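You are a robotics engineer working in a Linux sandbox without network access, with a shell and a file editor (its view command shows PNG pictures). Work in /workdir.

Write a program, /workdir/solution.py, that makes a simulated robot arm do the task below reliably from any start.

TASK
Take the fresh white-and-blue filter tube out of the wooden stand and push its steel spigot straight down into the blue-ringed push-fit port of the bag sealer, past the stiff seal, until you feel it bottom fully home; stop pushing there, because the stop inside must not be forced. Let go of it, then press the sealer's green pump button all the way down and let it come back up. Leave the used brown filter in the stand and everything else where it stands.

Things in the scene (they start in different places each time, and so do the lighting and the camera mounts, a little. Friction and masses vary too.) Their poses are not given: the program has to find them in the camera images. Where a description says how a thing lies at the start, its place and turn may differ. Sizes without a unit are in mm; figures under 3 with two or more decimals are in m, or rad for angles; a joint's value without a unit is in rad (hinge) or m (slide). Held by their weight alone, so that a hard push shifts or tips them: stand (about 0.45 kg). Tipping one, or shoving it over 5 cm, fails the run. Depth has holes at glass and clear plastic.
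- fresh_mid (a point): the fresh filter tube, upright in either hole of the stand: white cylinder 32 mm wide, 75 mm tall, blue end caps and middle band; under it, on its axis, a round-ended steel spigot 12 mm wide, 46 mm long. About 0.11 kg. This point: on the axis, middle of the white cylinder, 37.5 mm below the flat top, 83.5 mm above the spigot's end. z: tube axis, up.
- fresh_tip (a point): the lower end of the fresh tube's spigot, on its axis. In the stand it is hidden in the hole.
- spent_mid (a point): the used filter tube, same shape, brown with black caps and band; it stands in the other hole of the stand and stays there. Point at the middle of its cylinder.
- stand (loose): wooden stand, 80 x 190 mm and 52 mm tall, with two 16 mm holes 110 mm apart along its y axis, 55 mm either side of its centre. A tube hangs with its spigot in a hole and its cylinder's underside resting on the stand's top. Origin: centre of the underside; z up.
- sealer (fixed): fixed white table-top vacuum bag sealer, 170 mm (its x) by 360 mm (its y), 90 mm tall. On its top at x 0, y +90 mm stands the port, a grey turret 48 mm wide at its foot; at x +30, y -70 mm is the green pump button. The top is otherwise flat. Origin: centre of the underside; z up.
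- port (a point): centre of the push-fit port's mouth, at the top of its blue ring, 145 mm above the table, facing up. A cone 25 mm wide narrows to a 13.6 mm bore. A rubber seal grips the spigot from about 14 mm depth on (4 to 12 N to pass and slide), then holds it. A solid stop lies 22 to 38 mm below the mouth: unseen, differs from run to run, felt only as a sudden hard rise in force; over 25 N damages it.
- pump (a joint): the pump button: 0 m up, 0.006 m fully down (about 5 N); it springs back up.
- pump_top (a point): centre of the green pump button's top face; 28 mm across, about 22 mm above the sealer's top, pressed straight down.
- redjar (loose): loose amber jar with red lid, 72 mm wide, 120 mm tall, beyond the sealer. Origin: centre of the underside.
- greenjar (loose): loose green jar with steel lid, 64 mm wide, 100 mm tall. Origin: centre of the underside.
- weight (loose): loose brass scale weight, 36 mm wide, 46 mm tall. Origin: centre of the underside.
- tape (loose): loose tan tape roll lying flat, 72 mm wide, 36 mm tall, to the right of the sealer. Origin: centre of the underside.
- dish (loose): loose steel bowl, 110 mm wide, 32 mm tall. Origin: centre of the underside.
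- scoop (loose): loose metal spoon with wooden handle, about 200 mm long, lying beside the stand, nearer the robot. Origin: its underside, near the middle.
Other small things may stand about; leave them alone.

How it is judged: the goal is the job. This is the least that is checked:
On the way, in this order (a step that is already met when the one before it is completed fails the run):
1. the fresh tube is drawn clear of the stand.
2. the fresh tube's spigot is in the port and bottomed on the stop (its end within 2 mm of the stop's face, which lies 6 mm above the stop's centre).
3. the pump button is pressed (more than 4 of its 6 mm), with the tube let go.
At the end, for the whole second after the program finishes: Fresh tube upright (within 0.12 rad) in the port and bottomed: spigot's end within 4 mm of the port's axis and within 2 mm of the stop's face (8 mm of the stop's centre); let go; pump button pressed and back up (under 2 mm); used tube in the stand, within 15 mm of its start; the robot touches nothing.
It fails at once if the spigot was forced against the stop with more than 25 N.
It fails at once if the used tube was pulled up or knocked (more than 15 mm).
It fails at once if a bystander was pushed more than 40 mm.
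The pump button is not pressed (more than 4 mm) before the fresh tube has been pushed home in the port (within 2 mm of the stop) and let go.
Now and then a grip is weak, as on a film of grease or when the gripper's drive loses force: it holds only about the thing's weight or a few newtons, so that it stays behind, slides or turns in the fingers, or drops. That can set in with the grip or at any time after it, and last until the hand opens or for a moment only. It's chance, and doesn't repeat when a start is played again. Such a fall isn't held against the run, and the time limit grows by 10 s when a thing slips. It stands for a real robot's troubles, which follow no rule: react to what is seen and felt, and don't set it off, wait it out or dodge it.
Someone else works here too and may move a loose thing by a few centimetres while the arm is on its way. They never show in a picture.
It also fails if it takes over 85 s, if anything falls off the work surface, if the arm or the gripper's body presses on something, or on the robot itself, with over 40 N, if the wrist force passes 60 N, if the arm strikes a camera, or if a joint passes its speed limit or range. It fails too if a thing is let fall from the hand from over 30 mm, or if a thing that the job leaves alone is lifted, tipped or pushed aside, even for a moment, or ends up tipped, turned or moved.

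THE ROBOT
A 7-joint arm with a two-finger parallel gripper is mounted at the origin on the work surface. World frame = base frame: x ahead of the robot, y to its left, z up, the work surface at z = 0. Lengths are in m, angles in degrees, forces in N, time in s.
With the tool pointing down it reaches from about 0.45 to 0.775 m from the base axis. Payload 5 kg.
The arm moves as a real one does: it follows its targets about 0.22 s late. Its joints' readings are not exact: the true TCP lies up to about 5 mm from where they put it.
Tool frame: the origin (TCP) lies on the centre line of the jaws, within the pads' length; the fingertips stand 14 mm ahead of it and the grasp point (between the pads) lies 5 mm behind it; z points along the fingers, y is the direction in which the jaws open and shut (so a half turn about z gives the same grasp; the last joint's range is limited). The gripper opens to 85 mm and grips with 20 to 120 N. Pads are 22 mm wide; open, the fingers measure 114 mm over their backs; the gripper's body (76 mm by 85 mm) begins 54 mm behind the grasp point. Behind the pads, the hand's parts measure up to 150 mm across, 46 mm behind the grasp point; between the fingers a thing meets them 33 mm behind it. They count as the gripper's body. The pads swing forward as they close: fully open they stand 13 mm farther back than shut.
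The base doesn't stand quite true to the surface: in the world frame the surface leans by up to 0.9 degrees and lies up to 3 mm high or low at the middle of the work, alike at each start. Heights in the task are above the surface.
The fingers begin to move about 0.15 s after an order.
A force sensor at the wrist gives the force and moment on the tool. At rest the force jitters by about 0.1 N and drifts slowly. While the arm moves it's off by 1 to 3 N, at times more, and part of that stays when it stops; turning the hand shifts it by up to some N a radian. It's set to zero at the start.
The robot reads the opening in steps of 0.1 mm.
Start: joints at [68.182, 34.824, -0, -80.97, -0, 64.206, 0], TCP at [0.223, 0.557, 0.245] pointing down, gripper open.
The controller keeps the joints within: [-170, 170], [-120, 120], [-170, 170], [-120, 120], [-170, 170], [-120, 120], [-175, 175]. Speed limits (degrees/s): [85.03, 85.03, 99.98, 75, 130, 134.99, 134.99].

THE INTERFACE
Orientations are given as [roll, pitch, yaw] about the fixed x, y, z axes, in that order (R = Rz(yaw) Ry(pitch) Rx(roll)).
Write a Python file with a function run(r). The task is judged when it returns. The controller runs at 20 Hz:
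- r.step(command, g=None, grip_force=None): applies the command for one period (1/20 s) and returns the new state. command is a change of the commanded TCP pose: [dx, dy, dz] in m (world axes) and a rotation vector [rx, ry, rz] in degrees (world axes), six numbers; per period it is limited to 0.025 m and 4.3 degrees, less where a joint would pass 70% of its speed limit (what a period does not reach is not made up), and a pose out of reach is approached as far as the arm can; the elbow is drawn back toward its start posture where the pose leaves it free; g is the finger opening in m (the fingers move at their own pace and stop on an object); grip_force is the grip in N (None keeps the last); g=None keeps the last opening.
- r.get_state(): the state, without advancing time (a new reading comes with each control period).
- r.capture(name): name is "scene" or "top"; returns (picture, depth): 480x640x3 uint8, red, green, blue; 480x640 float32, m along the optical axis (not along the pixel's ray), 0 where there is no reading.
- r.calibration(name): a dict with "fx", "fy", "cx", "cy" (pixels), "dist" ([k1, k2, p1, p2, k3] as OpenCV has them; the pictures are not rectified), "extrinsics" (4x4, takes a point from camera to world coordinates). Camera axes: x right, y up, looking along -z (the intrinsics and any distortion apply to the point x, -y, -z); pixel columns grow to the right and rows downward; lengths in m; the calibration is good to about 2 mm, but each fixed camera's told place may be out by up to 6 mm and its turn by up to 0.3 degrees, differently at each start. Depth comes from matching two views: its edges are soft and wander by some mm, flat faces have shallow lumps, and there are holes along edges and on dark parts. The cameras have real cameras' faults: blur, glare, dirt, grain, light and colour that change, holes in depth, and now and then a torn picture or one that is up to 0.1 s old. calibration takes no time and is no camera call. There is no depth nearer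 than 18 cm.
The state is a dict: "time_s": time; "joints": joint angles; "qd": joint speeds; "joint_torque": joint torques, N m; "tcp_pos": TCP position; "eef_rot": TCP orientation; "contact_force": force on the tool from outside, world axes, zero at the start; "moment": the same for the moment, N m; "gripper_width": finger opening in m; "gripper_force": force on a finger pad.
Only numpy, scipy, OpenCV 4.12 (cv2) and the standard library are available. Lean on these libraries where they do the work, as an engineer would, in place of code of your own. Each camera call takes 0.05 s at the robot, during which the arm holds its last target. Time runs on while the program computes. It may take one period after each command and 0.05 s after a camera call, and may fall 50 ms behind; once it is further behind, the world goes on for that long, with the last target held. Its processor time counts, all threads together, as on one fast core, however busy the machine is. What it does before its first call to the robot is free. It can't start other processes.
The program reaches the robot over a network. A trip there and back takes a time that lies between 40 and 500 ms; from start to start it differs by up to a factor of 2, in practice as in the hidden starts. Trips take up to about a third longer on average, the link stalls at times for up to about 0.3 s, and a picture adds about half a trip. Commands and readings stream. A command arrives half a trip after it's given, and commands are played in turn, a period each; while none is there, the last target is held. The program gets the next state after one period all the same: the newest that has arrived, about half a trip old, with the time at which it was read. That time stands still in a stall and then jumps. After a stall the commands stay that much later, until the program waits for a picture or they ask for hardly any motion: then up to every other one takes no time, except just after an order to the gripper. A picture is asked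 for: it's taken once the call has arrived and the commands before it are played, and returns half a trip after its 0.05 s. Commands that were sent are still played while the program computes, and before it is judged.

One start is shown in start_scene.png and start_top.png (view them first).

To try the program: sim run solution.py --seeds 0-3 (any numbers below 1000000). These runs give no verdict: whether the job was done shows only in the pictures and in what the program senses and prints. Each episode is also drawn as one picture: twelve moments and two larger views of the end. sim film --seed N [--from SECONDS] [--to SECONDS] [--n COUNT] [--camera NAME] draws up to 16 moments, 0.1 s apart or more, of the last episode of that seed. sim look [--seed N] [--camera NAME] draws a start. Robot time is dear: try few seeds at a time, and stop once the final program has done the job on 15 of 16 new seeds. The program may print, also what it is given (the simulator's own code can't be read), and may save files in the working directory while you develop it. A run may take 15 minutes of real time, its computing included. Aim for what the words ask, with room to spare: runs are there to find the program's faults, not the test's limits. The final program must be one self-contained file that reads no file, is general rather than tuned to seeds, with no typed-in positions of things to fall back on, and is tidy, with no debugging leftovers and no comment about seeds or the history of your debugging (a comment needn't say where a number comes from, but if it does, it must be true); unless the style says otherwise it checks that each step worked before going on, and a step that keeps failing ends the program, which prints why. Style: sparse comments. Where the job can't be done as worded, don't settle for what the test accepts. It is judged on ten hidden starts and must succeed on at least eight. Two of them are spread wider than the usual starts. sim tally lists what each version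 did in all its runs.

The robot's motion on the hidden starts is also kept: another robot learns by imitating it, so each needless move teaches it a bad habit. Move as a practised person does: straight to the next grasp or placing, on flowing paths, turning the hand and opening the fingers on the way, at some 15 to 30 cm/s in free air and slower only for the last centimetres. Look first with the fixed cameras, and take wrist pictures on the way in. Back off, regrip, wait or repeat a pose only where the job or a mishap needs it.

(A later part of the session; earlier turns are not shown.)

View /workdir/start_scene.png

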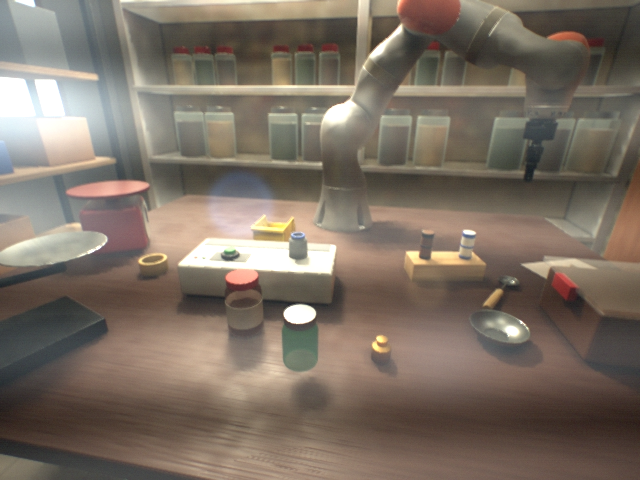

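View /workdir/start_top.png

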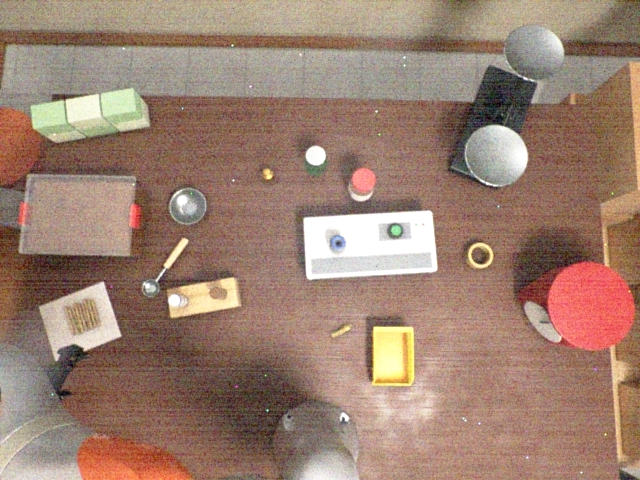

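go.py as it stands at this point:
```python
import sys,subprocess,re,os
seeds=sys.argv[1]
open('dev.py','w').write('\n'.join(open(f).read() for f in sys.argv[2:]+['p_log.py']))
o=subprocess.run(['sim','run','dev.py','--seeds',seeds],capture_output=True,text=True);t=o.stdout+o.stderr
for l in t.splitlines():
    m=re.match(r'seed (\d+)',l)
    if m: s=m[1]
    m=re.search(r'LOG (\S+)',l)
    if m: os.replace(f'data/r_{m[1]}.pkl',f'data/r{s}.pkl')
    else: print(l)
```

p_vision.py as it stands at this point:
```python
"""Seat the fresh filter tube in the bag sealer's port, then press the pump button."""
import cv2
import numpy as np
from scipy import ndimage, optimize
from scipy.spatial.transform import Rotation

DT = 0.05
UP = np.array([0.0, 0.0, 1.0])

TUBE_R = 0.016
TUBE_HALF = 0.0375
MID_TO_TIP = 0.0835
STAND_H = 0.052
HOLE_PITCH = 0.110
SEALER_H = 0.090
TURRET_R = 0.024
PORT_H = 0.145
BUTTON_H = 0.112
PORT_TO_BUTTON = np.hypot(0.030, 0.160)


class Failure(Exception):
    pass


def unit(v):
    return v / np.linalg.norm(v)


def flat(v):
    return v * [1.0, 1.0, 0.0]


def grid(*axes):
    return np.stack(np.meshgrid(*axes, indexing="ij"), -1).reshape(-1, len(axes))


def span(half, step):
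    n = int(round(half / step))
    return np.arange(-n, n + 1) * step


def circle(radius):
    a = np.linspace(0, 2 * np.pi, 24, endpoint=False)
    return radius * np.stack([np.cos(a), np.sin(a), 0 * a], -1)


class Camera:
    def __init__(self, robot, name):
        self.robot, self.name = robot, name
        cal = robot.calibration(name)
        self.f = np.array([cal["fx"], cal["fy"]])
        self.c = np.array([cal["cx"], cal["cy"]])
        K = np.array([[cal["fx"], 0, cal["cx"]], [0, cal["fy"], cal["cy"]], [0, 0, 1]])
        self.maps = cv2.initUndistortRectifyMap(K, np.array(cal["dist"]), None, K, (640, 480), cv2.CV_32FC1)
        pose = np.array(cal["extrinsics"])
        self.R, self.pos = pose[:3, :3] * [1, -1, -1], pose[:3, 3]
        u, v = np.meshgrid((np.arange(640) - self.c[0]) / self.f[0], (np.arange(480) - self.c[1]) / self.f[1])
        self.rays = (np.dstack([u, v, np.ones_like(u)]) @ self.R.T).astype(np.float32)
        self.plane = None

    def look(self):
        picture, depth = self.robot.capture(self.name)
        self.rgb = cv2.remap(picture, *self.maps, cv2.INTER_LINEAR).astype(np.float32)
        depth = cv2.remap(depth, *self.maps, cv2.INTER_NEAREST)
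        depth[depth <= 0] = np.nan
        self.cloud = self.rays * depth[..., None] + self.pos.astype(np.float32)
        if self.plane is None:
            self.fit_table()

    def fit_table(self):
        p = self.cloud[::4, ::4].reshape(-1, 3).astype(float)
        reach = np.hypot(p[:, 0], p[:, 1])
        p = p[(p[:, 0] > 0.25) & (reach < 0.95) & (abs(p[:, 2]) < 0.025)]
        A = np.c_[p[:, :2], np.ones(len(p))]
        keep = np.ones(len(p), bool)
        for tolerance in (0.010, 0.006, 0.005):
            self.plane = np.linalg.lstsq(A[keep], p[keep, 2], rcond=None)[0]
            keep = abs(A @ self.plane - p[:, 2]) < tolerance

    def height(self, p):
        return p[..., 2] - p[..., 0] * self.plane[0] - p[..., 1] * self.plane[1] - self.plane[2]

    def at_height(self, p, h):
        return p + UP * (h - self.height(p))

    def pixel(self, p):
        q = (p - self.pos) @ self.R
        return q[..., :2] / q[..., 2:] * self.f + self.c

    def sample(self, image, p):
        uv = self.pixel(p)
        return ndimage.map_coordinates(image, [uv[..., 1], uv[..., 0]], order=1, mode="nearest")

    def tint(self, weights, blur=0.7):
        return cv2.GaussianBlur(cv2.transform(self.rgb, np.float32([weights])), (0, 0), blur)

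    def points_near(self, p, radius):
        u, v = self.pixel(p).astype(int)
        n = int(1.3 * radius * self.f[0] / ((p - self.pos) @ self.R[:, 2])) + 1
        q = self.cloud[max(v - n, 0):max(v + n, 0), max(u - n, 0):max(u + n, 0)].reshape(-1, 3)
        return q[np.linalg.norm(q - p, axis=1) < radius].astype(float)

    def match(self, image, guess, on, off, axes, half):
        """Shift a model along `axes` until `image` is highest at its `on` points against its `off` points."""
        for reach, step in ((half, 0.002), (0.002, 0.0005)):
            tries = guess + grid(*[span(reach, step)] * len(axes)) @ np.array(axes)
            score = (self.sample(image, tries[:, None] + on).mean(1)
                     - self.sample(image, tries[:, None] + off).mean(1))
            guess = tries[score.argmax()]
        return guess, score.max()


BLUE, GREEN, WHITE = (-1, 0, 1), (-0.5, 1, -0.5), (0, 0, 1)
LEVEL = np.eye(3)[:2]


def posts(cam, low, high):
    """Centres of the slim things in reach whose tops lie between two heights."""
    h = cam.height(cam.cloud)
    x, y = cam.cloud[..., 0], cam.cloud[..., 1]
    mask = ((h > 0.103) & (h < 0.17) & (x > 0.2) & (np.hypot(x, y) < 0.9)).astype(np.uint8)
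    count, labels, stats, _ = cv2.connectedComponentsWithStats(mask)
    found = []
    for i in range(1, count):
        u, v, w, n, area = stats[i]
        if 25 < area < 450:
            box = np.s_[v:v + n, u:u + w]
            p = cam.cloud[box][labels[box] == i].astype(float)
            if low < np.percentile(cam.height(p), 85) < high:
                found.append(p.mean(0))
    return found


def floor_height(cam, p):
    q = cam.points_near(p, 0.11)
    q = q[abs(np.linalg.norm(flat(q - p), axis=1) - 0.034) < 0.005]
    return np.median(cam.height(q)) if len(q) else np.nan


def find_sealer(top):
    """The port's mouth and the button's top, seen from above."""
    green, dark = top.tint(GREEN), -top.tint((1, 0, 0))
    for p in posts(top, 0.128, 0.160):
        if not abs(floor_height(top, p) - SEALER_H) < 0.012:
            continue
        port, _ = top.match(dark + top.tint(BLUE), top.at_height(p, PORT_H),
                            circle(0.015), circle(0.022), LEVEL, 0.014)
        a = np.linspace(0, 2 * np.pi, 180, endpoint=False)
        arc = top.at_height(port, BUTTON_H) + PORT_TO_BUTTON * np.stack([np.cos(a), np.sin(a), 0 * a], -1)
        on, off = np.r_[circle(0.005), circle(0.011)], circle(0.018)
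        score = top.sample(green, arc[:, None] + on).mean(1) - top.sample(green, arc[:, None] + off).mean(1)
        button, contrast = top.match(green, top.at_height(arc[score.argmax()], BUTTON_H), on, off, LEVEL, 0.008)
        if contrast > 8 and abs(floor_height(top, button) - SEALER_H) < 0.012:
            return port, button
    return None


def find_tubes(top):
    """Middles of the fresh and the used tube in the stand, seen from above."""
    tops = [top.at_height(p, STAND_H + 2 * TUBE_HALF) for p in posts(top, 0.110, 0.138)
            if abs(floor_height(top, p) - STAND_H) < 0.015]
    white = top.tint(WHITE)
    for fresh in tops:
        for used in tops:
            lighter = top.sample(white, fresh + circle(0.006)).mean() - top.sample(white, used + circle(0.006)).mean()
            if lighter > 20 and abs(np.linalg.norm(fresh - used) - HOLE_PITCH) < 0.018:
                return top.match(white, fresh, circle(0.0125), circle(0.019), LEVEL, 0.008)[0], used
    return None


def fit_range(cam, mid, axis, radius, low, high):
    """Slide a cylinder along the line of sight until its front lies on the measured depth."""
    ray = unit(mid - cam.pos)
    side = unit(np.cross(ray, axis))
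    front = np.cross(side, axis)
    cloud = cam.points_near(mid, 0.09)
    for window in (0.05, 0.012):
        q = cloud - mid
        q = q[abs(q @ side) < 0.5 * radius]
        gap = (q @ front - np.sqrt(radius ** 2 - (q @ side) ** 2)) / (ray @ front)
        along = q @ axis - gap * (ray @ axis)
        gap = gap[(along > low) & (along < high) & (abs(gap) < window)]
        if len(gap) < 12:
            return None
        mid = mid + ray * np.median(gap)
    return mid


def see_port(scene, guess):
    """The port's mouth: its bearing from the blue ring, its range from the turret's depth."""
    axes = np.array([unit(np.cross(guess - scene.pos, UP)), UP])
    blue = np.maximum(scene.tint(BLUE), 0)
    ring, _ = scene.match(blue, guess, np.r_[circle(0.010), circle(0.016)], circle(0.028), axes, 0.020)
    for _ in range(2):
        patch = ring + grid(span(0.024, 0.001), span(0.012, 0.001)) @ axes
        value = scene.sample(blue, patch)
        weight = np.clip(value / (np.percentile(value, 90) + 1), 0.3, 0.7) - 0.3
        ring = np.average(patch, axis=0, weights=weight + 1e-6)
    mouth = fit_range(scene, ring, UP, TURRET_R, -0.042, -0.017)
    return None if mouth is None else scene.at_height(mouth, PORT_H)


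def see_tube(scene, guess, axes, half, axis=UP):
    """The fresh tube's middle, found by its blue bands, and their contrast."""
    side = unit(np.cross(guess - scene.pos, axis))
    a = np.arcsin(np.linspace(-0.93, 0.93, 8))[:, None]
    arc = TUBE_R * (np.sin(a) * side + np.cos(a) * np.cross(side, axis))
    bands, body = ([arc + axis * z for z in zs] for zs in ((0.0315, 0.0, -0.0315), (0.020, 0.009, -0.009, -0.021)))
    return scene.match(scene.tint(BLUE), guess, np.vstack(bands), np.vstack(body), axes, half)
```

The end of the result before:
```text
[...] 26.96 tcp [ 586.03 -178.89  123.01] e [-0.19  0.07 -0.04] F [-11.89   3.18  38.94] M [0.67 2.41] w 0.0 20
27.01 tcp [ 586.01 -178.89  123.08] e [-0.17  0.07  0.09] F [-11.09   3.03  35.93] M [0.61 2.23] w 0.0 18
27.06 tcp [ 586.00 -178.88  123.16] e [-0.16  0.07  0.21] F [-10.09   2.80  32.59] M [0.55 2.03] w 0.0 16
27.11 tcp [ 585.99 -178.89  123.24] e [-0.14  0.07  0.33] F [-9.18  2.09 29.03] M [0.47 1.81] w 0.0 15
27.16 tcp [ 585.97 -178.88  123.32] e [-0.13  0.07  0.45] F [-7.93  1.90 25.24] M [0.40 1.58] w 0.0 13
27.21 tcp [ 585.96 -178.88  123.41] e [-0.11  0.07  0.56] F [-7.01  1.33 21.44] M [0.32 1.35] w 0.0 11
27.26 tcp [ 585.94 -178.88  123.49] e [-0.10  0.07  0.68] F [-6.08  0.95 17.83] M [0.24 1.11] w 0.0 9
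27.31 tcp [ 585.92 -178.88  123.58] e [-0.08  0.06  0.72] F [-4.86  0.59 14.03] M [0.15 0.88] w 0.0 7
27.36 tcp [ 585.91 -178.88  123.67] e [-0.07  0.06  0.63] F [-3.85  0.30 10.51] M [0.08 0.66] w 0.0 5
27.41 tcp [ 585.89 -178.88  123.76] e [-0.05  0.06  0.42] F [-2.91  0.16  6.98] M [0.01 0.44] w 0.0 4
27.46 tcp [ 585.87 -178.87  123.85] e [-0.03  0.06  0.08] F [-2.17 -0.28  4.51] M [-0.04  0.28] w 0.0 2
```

```bash
cd /workdir; cat > t2.py <<'E'
from p_vision import *
import pickle
np.set_printoptions(precision=2,suppress=True,linewidth=200)
d=pickle.load(open('data/r1.pkl','rb'))
class F:
    def calibration(s,n): return d['cal'][n]
    def capture(s,n): return s.p
f=F();sc=Camera(f,'scene')
for n,k,s,im,dp in d['pics']:
    if n!='scene':continue
    f.p=(im,dp);sc.look();t=s['tcp_pos'];q=sc.points_near(t+UP*.15,.14)-t;o=[]
    for lo,hi in((.09,.13),(.165,.19),(.19,.21)):
        p=q[(q[:,2]>lo)&(q[:,2]<hi)&(np.hypot(q[:,0],q[:,1])<.075)];fr=unit(flat(sc.pos-t));p=p[p@fr>.02][:,:2]
        r=optimize.least_squares(lambda x:np.linalg.norm(p-x[:2],axis=1)-x[2],[0,0,.045],loss='soft_l1',f_scale=.001).x
        R=.0375 if lo<.1 else .051
        r2=optimize.least_squares(lambda x:np.linalg.norm(p-x[:2],axis=1)-R,[0,0],loss='soft_l1',f_scale=.001).x
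        o+=[r[2:]*1e3,r2*1e3]
    Y=Rotation.from_euler('xyz',s['eef_rot'],degrees=True).as_matrix()[:,1]
    g=lambda ys:grid(np.r_[ys,-np.array(ys)],np.arange(.006,.03,.004))@np.array([Y,UP])
    m,c=sc.match(-sc.tint((1,1,1)),t,g([.046,.051]),g([.037,.061]),[Y],.016)
    print(k,*o,(m-t)[1]*1e3,c)
st=d['steps'];c=np.array([x[0][:3] for x in st]);p=np.array([x[2]['tcp_pos'] for x in st])
idx=np.r_[14:60,125:175];v=np.diff(p,axis=0,prepend=p[:1])
A=np.stack([c[idx-k].ravel() for k in range(14)],1);h=optimize.nnls(np.r_[A,.002*np.diff(np.eye(14),2,axis=0)],np.r_[v[idx].ravel(),np.zeros(12)])[0];print(h,h.sum(),h@np.arange(14))
h=np.array([0,0,0,.02,.14,.22,.22,.16,.10,.06,.04,.025,.015]);print(h@np.arange(13))
rng=np.random.default_rng(0)
for n,g,Kc,cap in((6,1,25,20),(5,.6,22,20),(4,.5,20,20),(4,.7,20,20),(4,1,22,20),(5,.6,18,19),(5,.8,18,19),(6,.6,15,19)):
  o=[]
  for K in(17,30):
    for seal in(4,8,12):
      pk=[];T=[]
      for rep in range(20):
        u=[0]*20;x=0;stop=12+rng.random();m=0;cnt=0
        for i in range(2000):
            Fz=seal*(1+.2*np.sin(3*x+rep))+K*max(x-stop,0)+.2*rng.normal();m=max(m,Fz)
            cnt=cnt+1 if Fz>cap-3 else 0
            if cnt>4:break
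            u.append(np.clip(g*((cap-Fz)/Kc-sum(u[-n:])),-.5,.2));x+=h@np.array(u[::-1][:13])
        pk.append(m);T.append(i*DT)
      o.append('%.1f/%.1fs'%(max(pk),np.mean(T)))
  print(n,g,Kc,cap,o)
E
python3 t2.py
```

```text
0 [29.14] [ 3.19 -4.48] [49.6] [-3.12 -3.86] [50.22] [ 1.56 -4.  ] -6.689869612149013 0.54286957
61 [160.95] [-0.62  0.27] [48.35] [-3.49  2.2 ] [50.01] [0.63 0.97] 0.49806954585407404 443.74963
83 [142.65] [-0.83  0.16] [52.31] [-4.43  1.83] [52.53] [ 1.65 -0.2 ] 0.0 422.5862
107 [39.02] [-0.47  1.58] [50.59] [-4.24  1.99] [54.31] [ 1.69 -0.38] -17.931650692933566 35.888275
172 [34.73] [2.6  0.23] [48.49] [-0.39  0.91] [53.88] [3.48 1.48] 17.931605802069306 37.291718
191 [37.64] [ 0.93 -0.27] [46.2] [-0.66 -0.67] [50.05] [4.02 1.94] -17.931514410103446 41.878357
334 [32.8] [0.73 3.5 ] [45.85] [-0.31 -1.73] [50.06] [3.64 1.25] -17.93155100455305 34.125748
350 [36.49] [0.84 2.47] [45.66] [-0.35  0.01] [49.81] [3.29 0.44] 0.9961948403174603 107.01579
415 [40.44] [1.05 4.57] [48.42] [-0.22  1.69] [51.48] [3.9 4. ] 16.935311181128622 28.434525
505 [34.7] [2.06 1.27] [46.32] [-1.26  3.11] [49.22] [3.68 3.52] 16.935350112751184 6.7181396
523 [36.35] [2.28 1.11] [51.76] [-0.28  1.84] [51.4] [4.29 2.76] 17.433409305158964 25.905731
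[0.   0.   0.   0.06 0.14 0.18 0.16 0.14 0.13 0.1  0.05 0.01 0.01 0.04] 1.001446596899987 6.636514268425401
6.355
6 1 25 20 ['20.1/7.8s', '20.3/10.1s', '20.9/15.0s', '24.0/7.6s', '24.3/9.8s', '24.4/15.0s']
5 0.6 22 20 ['21.7/6.6s', '22.1/8.4s', '22.3/12.6s', '28.2/6.4s', '27.5/8.3s', '26.7/12.4s']
4 0.5 20 20 ['24.2/5.5s', '24.3/7.0s', '24.4/10.2s', '33.3/5.3s', '31.3/6.9s', '29.7/10.2s']
4 0.7 20 20 ['25.1/5.0s', '25.5/6.4s', '24.6/9.4s', '34.2/4.9s', '32.8/6.3s', '31.0/9.3s']
4 1 22 20 ['24.5/5.1s', '24.6/6.4s', '25.1/9.5s', '33.4/5.0s', '32.5/6.4s', '29.8/9.4s']
5 0.6 18 19 ['22.5/5.8s', '22.4/7.5s', '22.5/11.8s', '30.6/5.6s', '29.0/7.5s', '27.4/11.8s']
5 0.8 18 19 ['22.2/5.4s', '22.9/7.1s', '22.8/11.1s', '30.9/5.4s', '28.9/7.0s', '27.8/11.0s']
6 0.6 15 19 ['21.7/5.6s', '22.4/7.2s', '22.2/11.4s', '30.6/5.5s', '29.3/7.2s', '27.7/11.3s']
```

```bash
cd /workdir; python3 - <<'E'
s=open('p_vision.py').read()
s=s.replace('''def find_tubes(top):
    """Middles of the fresh and the used tube in the stand, seen from above."""''','''def find_tube(top):
    """The middle of the lighter of the two tubes in the stand, seen from above."""''')
s=s.replace("return top.match(white, fresh, circle(0.0125), circle(0.019), LEVEL, 0.008)[0], used","return fresh - TUBE_HALF * UP")
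s+='''

def see_fingers(scene, guess, jaw):
    """The point midway between the dark, fully open fingers, or None if they do not stand out."""
    on, off = (grid([-b, -a, a, b], np.arange(0.006, 0.030, 0.004)) @ [jaw, UP]
               for a, b in ((0.046, 0.051), (0.037, 0.061)))
    centre, contrast = scene.match(-np.log(scene.tint((1, 1, 1)) + 30), guess, on, off, [jaw], 0.012)
    return centre if contrast > 0.25 else None
'''
open('p_vision.py','w').write(s)
E
cat > p_main.py <<'E'

def pointing_down(heading):
    return Rotation.from_euler("xyz", [np.pi, 0, np.arctan2(heading[1], heading[0])])


def rounded(points, radius):
    """A dense path through `points` with its corners rounded off."""
    t = np.linspace(0, 1, 20)[:, None]
    path = [points[0][None]]
    for i, (a, b, c) in enumerate(zip(points, points[1:], points[2:])):
        before, after = np.linalg.norm(a - b) + 1e-9, np.linalg.norm(c - b) + 1e-9
        a = b + (a - b) * min(radius / before, 1.0 if i == 0 else 0.5)
        c = b + (c - b) * min(radius / after, 1.0 if i == len(points) - 3 else 0.5)
        path.append((1 - t) ** 2 * a + 2 * t * (1 - t) * b + t ** 2 * c)
    return np.vstack(path + [points[-1]])


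class Arm:
    ACCELERATION = 0.7

    def __init__(self, robot):
        self.robot = robot
        self.state = robot.get_state()
        self.target, self.turn = self.tcp.copy(), self.measured_turn()
        self.stalled = 0
        self.lags = []

    @property
    def tcp(self):
        return np.asarray(self.state["tcp_pos"])

    @property
    def force(self):
        return np.asarray(self.state["contact_force"])

    @property
    def lag(self):
        """Periods from giving a command to reading its effect."""
        return int(np.ceil(np.median(self.lags))) if self.lags else 8

    def measured_turn(self):
        return Rotation.from_euler("xyz", self.state["eef_rot"], degrees=True)

    def holds_tube(self):
        return abs(self.state["gripper_width"] - 2 * TUBE_R) < 0.005

    def step(self, shift=(0, 0, 0), spin=(0, 0, 0), opening=None):
        self.target = self.target + shift
        self.turn = Rotation.from_rotvec(spin, degrees=True) * self.turn
        before = self.state["time_s"]
        self.state = self.robot.step(np.r_[shift, spin], g=opening, grip_force=GRIP_FORCE)
        self.stalled = min(self.stalled + 1, 6) if self.state["time_s"] <= before else max(self.stalled - 1, 0)

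    def settle(self):
        """Let the arm catch up with its target; returns the force at rest."""
        forces = [self.force]
        for _ in range(2 * self.lag + 8):
            self.step()
            forces.append(self.force)
            if np.linalg.norm(self.target - self.tcp) < 0.002:
                break
        else:
            self.target, self.turn = self.tcp.copy(), self.measured_turn()
        return np.mean(forces[-3:], axis=0)

    def move(self, *points, turn=None, speed=0.28, end_speed=0.0, radius=0.06, opening=None, abort=None):
        """Follow one smooth path; `opening` maps the share of the way done to a finger order."""
        path = rounded([self.target, *points], radius)
        along = np.r_[0, np.cumsum(np.linalg.norm(np.diff(path, axis=0), axis=1))]
        length = along[-1]
        spin = np.zeros(3) if turn is None else (turn * self.turn.inv()).as_rotvec(degrees=True)
        speed = min(speed, 50 * length / (np.linalg.norm(spin) + 1e-9))
        done, v, cruising = 0.0, 0.0, 0
        while length - done > 1e-6:
            brake = np.sqrt(end_speed ** 2 + 1.4 * self.ACCELERATION * (length - done))
            v = min(v + self.ACCELERATION * DT, speed, brake)
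            advance = min(v * DT, length - done)
            done += advance
            goal = np.array([np.interp(done, along, path[:, k]) for k in range(3)])
            self.step(goal - self.target, spin * advance / length, opening and opening(done / length))
            cruising = cruising + 1 if v == speed else 0
            if cruising > 7 and speed > 0.1:
                self.lags.append(np.linalg.norm(self.target - self.tcp) / advance)
            if abort and abort():
                return False
        return True

    def lower(self, *points, **how):
        """Move, but spring back if something is in the way."""
        rest = self.force
        if self.move(*points, abort=lambda: self.force[2] - rest[2] > 7, **how):
            return True
        back = self.tcp + 0.010 * UP - self.target
        for _ in range(2):
            self.step(np.clip(back / 2, -0.018, 0.018))
        self.settle()
        return False

    def grip(self):
        steady = 0
        for _ in range(45):
            width = self.state["gripper_width"]
            self.step(opening=0.0)
            stopped = width < 0.06 and abs(self.state["gripper_width"] - width) < 0.0004
            steady = steady + 1 if stopped and not self.stalled else 0
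            if steady >= 2:
                break
        return self.holds_tube()

    def release(self):
        for _ in range(40):
            self.step(opening=OPEN)
            if self.state["gripper_width"] > 0.042:
                return
        raise Failure("the fingers do not open")


OPEN = 0.085
GRIP_FORCE = 50
MID_TO_TCP = 0.0115
MID_TO_HOVER = 0.060
TCP_TO_PALM = 0.038
TCP_TO_FINGERTIP = 0.014
CARRY_CLEARANCE = 0.040
STOP_DEPTHS = (0.022, 0.038)
STIFFNESS = 25e3
PUSH_LIMIT = 20.0
HOME_FORCE = 17.0


class Job:
    """Places are kept as the scene camera sees them; adding `to_arm` gives the arm's own coordinates."""

    def __init__(self, robot):
        self.top, self.scene = Camera(robot, "top"), Camera(robot, "scene")
        self.arm = Arm(robot)

    def run(self):
        self.survey()
        for _ in range(5):
            if self.pick() and self.carry() and self.insert() and self.let_go():
                break
            self.recover()
        else:
            raise Failure("the tube could not be seated in five tries")
        self.press_button()

    @property
    def port(self):
        return np.median(self.port_sightings, axis=0)

    def facing_camera(self, p):
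        return pointing_down(self.scene.pos - p)

    def survey(self):
        top, scene = self.top, self.scene
        for _ in range(6):
            top.plane = scene.plane = None
            top.look()
            sealer, tube = find_sealer(top), find_tube(top)
            if sealer is None or tube is None:
                continue
            scene.look()
            port = see_port(scene, sealer[0])
            if port is None or np.linalg.norm(port - sealer[0]) > 0.025:
                continue
            self.top_to_scene = port - sealer[0]
            self.to_arm = -0.5 * self.top_to_scene
            self.port_sightings = [port]
            self.button = sealer[1] + self.top_to_scene
            self.tube = scene.at_height(tube + self.top_to_scene, STAND_H + TUBE_HALF)
            self.tube, contrast = see_tube(scene, self.tube, LEVEL, 0.016)
            print('DBG survey', self.tube, port, self.top_to_scene, contrast)
            if contrast > 12:
                return
        raise Failure("the fresh tube, the port and the button were not all found")

    def look(self):
        self.scene.look()
        self.arm.state = self.arm.robot.get_state()

    def sight_port(self):
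        port = see_port(self.scene, self.port)
        if port is not None:
            self.port_sightings.append(port)

    def standing_tube(self, guess):
        """The upright tube at the height of `guess` and within some centimetres of it, or None."""
        for _ in range(3):
            self.look()
            for half in (0.010, 0.070):
                mid, contrast = see_tube(self.scene, guess, LEVEL, half)
                ranged = fit_range(self.scene, mid, UP, TUBE_R, -0.025, 0.020)
                centred = np.abs(mid - guess).max() < 0.8 * half
                if contrast > 12 and centred and ranged is not None and np.linalg.norm(ranged - mid) < 0.010:
                    print('DBG standing', mid - guess, ranged - mid, contrast)
                    return mid + flat(ranged - mid) / 2
        return None

    def tube_near(self, guess, half, sightings):
        """The upright tube at any height near `guess`, agreed on by so many pictures, or None."""
        axes = [unit(np.cross(guess - self.scene.pos, UP)) / 2, UP]
        seen = []
        for _ in range(sightings + 3):
            self.look()
            mid, contrast = see_tube(self.scene, guess, axes, half)
            mid = fit_range(self.scene, mid, UP, TUBE_R, -0.030, -0.004)
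            print('DBG near', None if mid is None else mid - guess, contrast)
            if contrast > 10 and mid is not None:
                seen.append(mid)
                agreed = [p for p in seen if np.linalg.norm(p - mid) < 0.004]
                if len(agreed) >= sightings:
                    return np.mean(agreed, axis=0)
        return None

    def pick(self):
        arm = self.arm
        hover = self.tube + self.to_arm + MID_TO_HOVER * UP
        arc = [hover + 0.035 * UP] if np.linalg.norm(flat(hover - arm.target)) > 0.03 else []
        arm.move(*arc, hover, turn=self.facing_camera(self.tube), radius=0.1, opening=lambda _: OPEN)
        for _ in range(5):
            arm.settle()
            tube = self.standing_tube(self.tube)
            if tube is None:
                return False
            self.tube = tube
            if np.linalg.norm(flat(tube - self.port)) > 0.05:
                self.sight_port()
            fingers = see_fingers(self.scene, arm.tcp - self.to_arm, arm.turn.apply([0, 1, 0]))
            if fingers is not None:
                print('DBG fingers', arm.tcp - fingers - self.to_arm)
                self.to_arm = arm.tcp - fingers
            grasp = tube + self.to_arm + MID_TO_TCP * UP
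            if np.linalg.norm(grasp - arm.target) < 0.005:
                return arm.grip()
            above = arm.target + flat(grasp - arm.target)
            if not arm.lower(above, grasp, speed=0.12, radius=0.015):
                return False
        return False

    def carry(self):
        arm = self.arm
        over = self.port + self.to_arm + (CARRY_CLEARANCE + MID_TO_TIP + MID_TO_TCP) * UP
        way = flat(over - arm.target)
        if np.linalg.norm(way) < 0.02:
            return True
        clear = arm.target + 0.085 * UP
        if not arm.move(clear, over - way + 0.015 * unit(way), over, turn=self.facing_camera(self.port),
                        speed=0.25, abort=lambda: not arm.holds_tube()):
            return False
        arm.settle()
        return arm.holds_tube()

    def insert(self):
        arm = self.arm
        tube = self.tube_near(arm.tcp - self.to_arm - (MID_TO_TCP + 0.012) * UP, 0.028, 2)
        if tube is None:
            return False
        rest = arm.force
        in_hand = tube + self.to_arm - arm.tcp
        at_mouth = arm.tcp + self.port + MID_TO_TIP * UP - tube
        print('DBG in_hand', in_hand, 'ports', (np.array(self.port_sightings) - self.port)[:, :2].ravel(), arm.state['time_s'])
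        if arm.target[2] > at_mouth[2]:
            if not arm.lower(at_mouth + 0.002 * UP, speed=0.08, end_speed=0.01):
                return False
        palm_gap = TCP_TO_PALM - in_hand[2] - TUBE_HALF
        return self.push_home(at_mouth[2], STOP_DEPTHS[1] + palm_gap + 0.008, rest)

    def push_home(self, mouth_z, max_depth, rest):
        """Feed the spigot in, yielding sideways, until the stop is felt.

        Wherever the stop may be, the travel ordered but not yet felt is kept
        so short that it could not raise the force past PUSH_LIMIT.
        """
        arm = self.arm
        careful_z = mouth_z - STOP_DEPTHS[0] + 0.004
        feeds, firm = [], 0
        DBG = []
        deadline = arm.state["time_s"] + 40
        while arm.holds_tube() and mouth_z - arm.tcp[2] < max_depth and arm.state["time_s"] < deadline:
            if arm.stalled:
                arm.step()
                continue
            force = arm.force - rest
            push, side = force[2], np.linalg.norm(force[:2])
            DBG.append([*force, *arm.tcp[:2], mouth_z - arm.tcp[2]])
            firm = firm + 1 if push > HOME_FORCE and side < 5 else 0
            if firm >= 5:
                DBG = np.array(DBG); print('DBG home t %.1f depth %.1f onset %.1f peak %.1f seal %.1f/%.1f lag %d' % (arm.state['time_s'], DBG[-1, 5] * 1e3, DBG[np.argmax(DBG[:, 2] > 2.5 + .7 * np.hypot(*DBG.T[:2])), 5] * 1e3, DBG[:, 2].max(), np.median(DBG[-45:, 2]), DBG[DBG[:, 5] < DBG[-1, 5] - .0007, 2].max(initial=0), arm.lag), 'side', abs(DBG[:, :2]).max(0), 'yield', DBG[-1, 3:5] - DBG[0, 3:5])
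                arm.step(UP * 8 / STIFFNESS)
                return mouth_z - arm.tcp[2] > 0.012
            if push > 2.5 + 0.7 * side:
                careful_z = max(careful_z, arm.tcp[2] - 0.004)
            feed = (PUSH_LIMIT - push) / STIFFNESS
            if feed > 0:
                feed = np.clip(feed - sum(feeds[1 - arm.lag:]), 0, 1.2 * feed / arm.lag)
            if push < 13:
                feed = max(feed, min(0.010 * DT / (1 + (side / 3) ** 2), arm.target[2] - careful_z))
            else:
                feed = max(feed, feed / arm.lag)
            feeds.append(feed)
            give = min(0.0006 * max(side - 0.8 - 0.08 * abs(push), 0), 0.004) * DT
            arm.step(flat(force) / (side + 1e-9) * give - feed * UP)
        return False

    def seated_tube(self):
        """The tube if it is seen in the port at a depth where the stop can be."""
        flush = self.port + MID_TO_TIP * UP
        for _ in range(2):
            tube = self.tube_near(flush - 0.025 * UP, 0.020, 1)
            if tube is not None and np.linalg.norm(flat(tube - flush)) < 0.010:
                print('DBG seated', flush - tube)
                if flush[2] - tube[2] > STOP_DEPTHS[0] - 0.003:
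                    return tube
        return None

    def let_go(self):
        self.arm.release()
        tube = self.seated_tube()
        if tube is not None:
            self.tube = tube
        return tube is not None

    def recover(self):
        arm = self.arm
        print('DBG recover', arm.state['time_s'], arm.state['gripper_width'], arm.tcp)
        arm.settle()
        if arm.holds_tube():
            raise Failure('held')
        arm.release()
        tube = self.standing_tube(self.tube)
        if tube is None:
            self.top.look()
            raise Failure('lost')

    def press_button(self):
        arm = self.arm
        jaw = arm.turn.apply([0, 1, 0])
        self.to_arm = self.to_arm + jaw * ((arm.tcp - self.port - self.to_arm) @ jaw)
        touch = self.button + self.to_arm + TCP_TO_FINGERTIP * UP
        rise = arm.target + UP * (self.tube[2] + self.to_arm[2] + MID_TO_HOVER - arm.target[2])
        over = rise + flat(touch - rise) - 0.015 * UP
        arm.move(rise, over, touch + 0.009 * UP, radius=0.04, speed=0.22, end_speed=0.01,
                 opening=lambda share: 0.0 if share > 0.3 else None)
        for _ in range(3):
            pressed = self.push_button(touch[2])
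            arm.move(touch + (0.05 if pressed else 0.009) * UP)
            arm.settle()
            if pressed:
                break
        else:
            raise Failure("the pump button was not felt to go down")
        if self.seated_tube() is None:
            raise Failure("the tube is no longer seated")

    def push_button(self, touch_z):
        """Press until the button bottoms; true if its spring was felt before that."""
        arm = self.arm
        free = []
        while arm.tcp[2] - arm.target[2] > 0.005 and len(free) < 30:
            arm.step(-UP * (0 if arm.stalled else 0.008 * DT))
            free.append(arm.force[2])
        rest = np.median(free[-3:] + [arm.force[2]])
        trace = []
        while arm.tcp[2] > touch_z - 0.020 and len(trace) < 300:
            push = arm.force[2] - rest
            trace.append((arm.tcp[2], push))
            if push > 8.5:
                bottom = arm.tcp[2]
                arm.step(0.002 * UP)
                spring = [f for z, f in trace if 0.001 < z - bottom < 0.004]
                print('DBG button', bottom - touch_z, np.mean(spring), rest, arm.state['time_s'])
                return len(spring) > 0 and np.mean(spring) > 1.2
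            speed = np.interp(push, [0.8, 1.6, 3.5], [0.008, 0.004, 0.002]) * min(1, 7 / arm.lag)
            arm.step(-UP * (0 if arm.stalled else speed * DT))
        return False


def run(r):
    try:
        Job(r).run()
        print("Done: the tube is home and the pump button was pressed.")
    except Failure as why:
        print("Stopped:", why)
E
python3 go.py 0-3 p_vision.py p_main.py
```

```text
seed 0: ran (29.57 s)
  peaks (forces smoothed over 0.04 s; joint_speed as a share of its limit): {'wrist_N': 18.64, 'joint_speed': 0.29}
  printed:
    DBG survey [0.5871 0.2411 0.0975] [ 0.5689 -0.1014  0.1524] [-0.0103 -0.0015  0.0005] 60.19736
    DBG standing [-0.0005  0.0005  0.    ] [-0.0001  0.     -0.    ] 61.100143
    DBG fingers [-0.0001 -0.0005  0.    ]
    DBG standing [0. 0. 0.] [ 0.0007 -0.0001  0.0004] 57.970898
    DBG fingers [-0.0001 -0.001   0.    ]
    DBG near [ 0.0006 -0.0016  0.0105] 54.794937
    DBG near [-0.0002 -0.002   0.0108] 56.02733
    DBG in_hand [ 0.0003 -0.0003 -0.0129] ports [-0.0004  0.      0.     -0.      0.0005  0.    ] 7.9667
    DBG home t 20.7 depth 29.0 onset 14.5 peak 19.2 seal 10.1/14.5 lag 6 side [1.6283 3.9609] yield [ 0.0005 -0.0006]
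    DBG near [ 0.0004  0.0007 -0.0033] 49.79162
    DBG seated [-0.0004 -0.0007  0.0283]
    DBG button -0.009433589713760265 4.046217014121138 -0.41374033992935566 26.8833
    DBG near [ 0.0002  0.0006 -0.0039] 69.69267
    DBG seated [-0.0002 -0.0006  0.0289]
    Done: the tube is home and the pump button was pressed.
seed 1: ran (26.87 s)
  peaks (forces smoothed over 0.04 s; joint_speed as a share of its limit): {'wrist_N': 18.32, 'joint_speed': 0.38}
  printed:
    DBG survey [0.62   0.2459 0.0896] [ 0.5181 -0.0382  0.1438] [ 0.0052 -0.0093  0.0001] 58.422104
    DBG standing [0.     0.0005 0.    ] [-0.0015  0.0003 -0.0008] 67.71169
    DBG fingers [-0.0009 -0.0049  0.    ]
    DBG standing [ 0.0005 -0.001   0.    ] [-0.0016  0.0003 -0.0008] 55.485054
    DBG fingers [0.0001 0.0005 0.    ]
    DBG near [-0.0006  0.0019  0.01  ] 42.875275
    DBG near [0.0003 0.0019 0.0101] 40.185715
    DBG in_hand [ 0.0005  0.0034 -0.0134] ports [ 0.     -0.0004  0.0005  0.0003 -0.0006  0.    ] 8.2833
    DBG home t 19.3 depth 26.5 onset 16.5 peak 18.7 seal 9.2/16.4 lag 7 side [1.837  1.3794] yield [ 0.    -0.002]
    DBG near [-0.0006 -0.0012 -0.0017] 52.8954
    DBG seated [0.0006 0.0012 0.0267]
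    DBG button -0.0009052984748473547 4.361804630120234 -0.5066165851091667 24.3667
    DBG near [-0.0002 -0.0006 -0.0016] 56.23655
    DBG seated [0.0002 0.0006 0.0266]
    Done: the tube is home and the pump button was pressed.
seed 2: ran (24.77 s)
  peaks (forces smoothed over 0.04 s; joint_speed as a share of its limit): {'wrist_N': 17.7, 'joint_speed': 0.31}
  printed:
    DBG survey [0.4824 0.2842 0.0893] [ 0.5626 -0.1015  0.1439] [-0.0089  0.0027 -0.0047] 48.456383
    DBG standing [0. 0. 0.] [ 0. -0.  0.] 46.574425
    DBG fingers [-0.0002 -0.0015  0.    ]
    DBG standing [0. 0. 0.] [-0.0008  0.0001 -0.0003] 49.99219
    DBG fingers [0. 0. 0.]
    DBG near [0.0012 0.0012 0.0083] 72.46548
    DBG near [0.0005 0.0004 0.0086] 75.197784
    DBG in_hand [ 0.0005  0.0023 -0.015 ] ports [-0.0007 -0.0004  0.0001  0.0001  0.      0.    ] 7.875
    DBG home t 17.5 depth 25.3 onset 16.5 peak 18.1 seal 10.4/16.0 lag 6 side [1.2853 0.7105] yield [ 0.     -0.0014]
    DBG near [ 0.0001 -0.0018  0.0003] 60.130135
    DBG seated [-0.0001  0.0018  0.0247]
    DBG button -0.0036580969651224815 3.855702135481787 -0.27510551642444936 22.35
    DBG near [ 0.     -0.0016  0.0003] 58.123802
    DBG seated [-0.      0.0016  0.0247]
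    Done: the tube is home and the pump button was pressed.
seed 3: ran (28.32 s)
  peaks (forces smoothed over 0.04 s; joint_speed as a share of its limit): {'wrist_N': 18.36, 'joint_speed': 0.3}
  printed:
    DBG survey [0.5492 0.3419 0.0898] [ 0.5751 -0.1095  0.1472] [ 0.0008  0.006  -0.0045] 54.66526
    DBG standing [-0.0005  0.0005  0.    ] [ 0.0016 -0.0005  0.0008] 52.17649
    DBG fingers [0.0008 0.0029 0.    ]
    DBG standing [-0.001  0.     0.   ] [ 0.0014 -0.0004  0.0007] 53.833706
    DBG fingers [0.0001 0.0005 0.    ]
    DBG near [0.002  0.0052 0.0113] 62.64312
    DBG near [0.0028 0.0039 0.0114] 79.04288
    DBG in_hand [ 0.0023  0.0064 -0.0121] ports [ 0.     -0.     -0.0002  0.      0.      0.0001] 8.2667
    DBG home t 20.1 depth 28.9 onset 16.6 peak 18.9 seal 10.3/12.7 lag 6 side [1.5744 2.679 ] yield [-0.0007 -0.003 ]
    DBG near [ 0.0019 -0.0003 -0.0025] 55.04776
    DBG seated [-0.0019  0.0003  0.0275]
    DBG button -0.007313585733289066 3.7251791723742076 -0.35132643296926935 25.9
    DBG near [ 0.0019 -0.0011 -0.0026] 65.244545
    DBG seated [-0.0019  0.0011  0.0276]
    Done: the tube is home and the pump button was pressed.
seed 0 drawn, picture: /workdir/pics/film_14_0.png
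seed 1 drawn, picture: /workdir/pics/film_14_1.png
seed 2 drawn, picture: /workdir/pics/film_14_2.png
seed 3 drawn, picture: /workdir/pics/film_14_3.png
4 run
```

```bash
cd /workdir; cat > fp.py <<'E'
import pickle,sys,numpy as np,cv2
rows=[]
for sd in sys.argv[1:]:
    d=pickle.load(open(f'data/r{sd}.pkl','rb'));S=[x[2] for x in d['steps']]
    t=np.array([s['time_s'] for s in S]);F=np.array([s['contact_force'] for s in S]);z=np.array([s['tcp_pos'][2] for s in S]);w=np.array([s['gripper_width'] for s in S])
    im=np.full((270,1800,3),255,'u1');Y=lambda f:220-f*8
    for f in range(-5,26,5): cv2.line(im,(0,Y(f)),(1800,Y(f)),(200,)*3);cv2.putText(im,str(f),(0,Y(f)),0,.4,(0,0,0))
    pl=lambda x,y,c:cv2.polylines(im,[np.c_[x,y].astype('i4')],0,c,1,cv2.LINE_AA)
    k=1000/t[-1]
    for j,c in enumerate([(0,0,255),(0,160,0),(255,0,0)]): pl(t*k,Y(F[:,j]),c)
    pl(t*k,Y((z-.1)*130),(0,0,0));pl(t*k,Y(w*200),(200,0,200))
    m=(abs(w-.031)<.004)&(z>.18);i=np.where(m&(F[:,2]>13))[0]
    if len(i):
        z0=z[i[-1]];m&=(z<z0+.03)&(t>t[z.argmax()])
        for j,c in enumerate([(0,0,255),(0,160,0),(255,0,0)]): pl(1770-(z[m]-z0)*25e3,Y(F[m,j]),c)
    cv2.putText(im,'%s T=%.0f'%(sd,t[-1]),(30,15),0,.5,(0,0,0));rows.append(im)
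cv2.imwrite('pics/f.png',np.vstack(rows))
E
python3 fp.py 0 1 2 3
```

View /workdir/pics/f.png

View /workdir/pics/film_14_3.png

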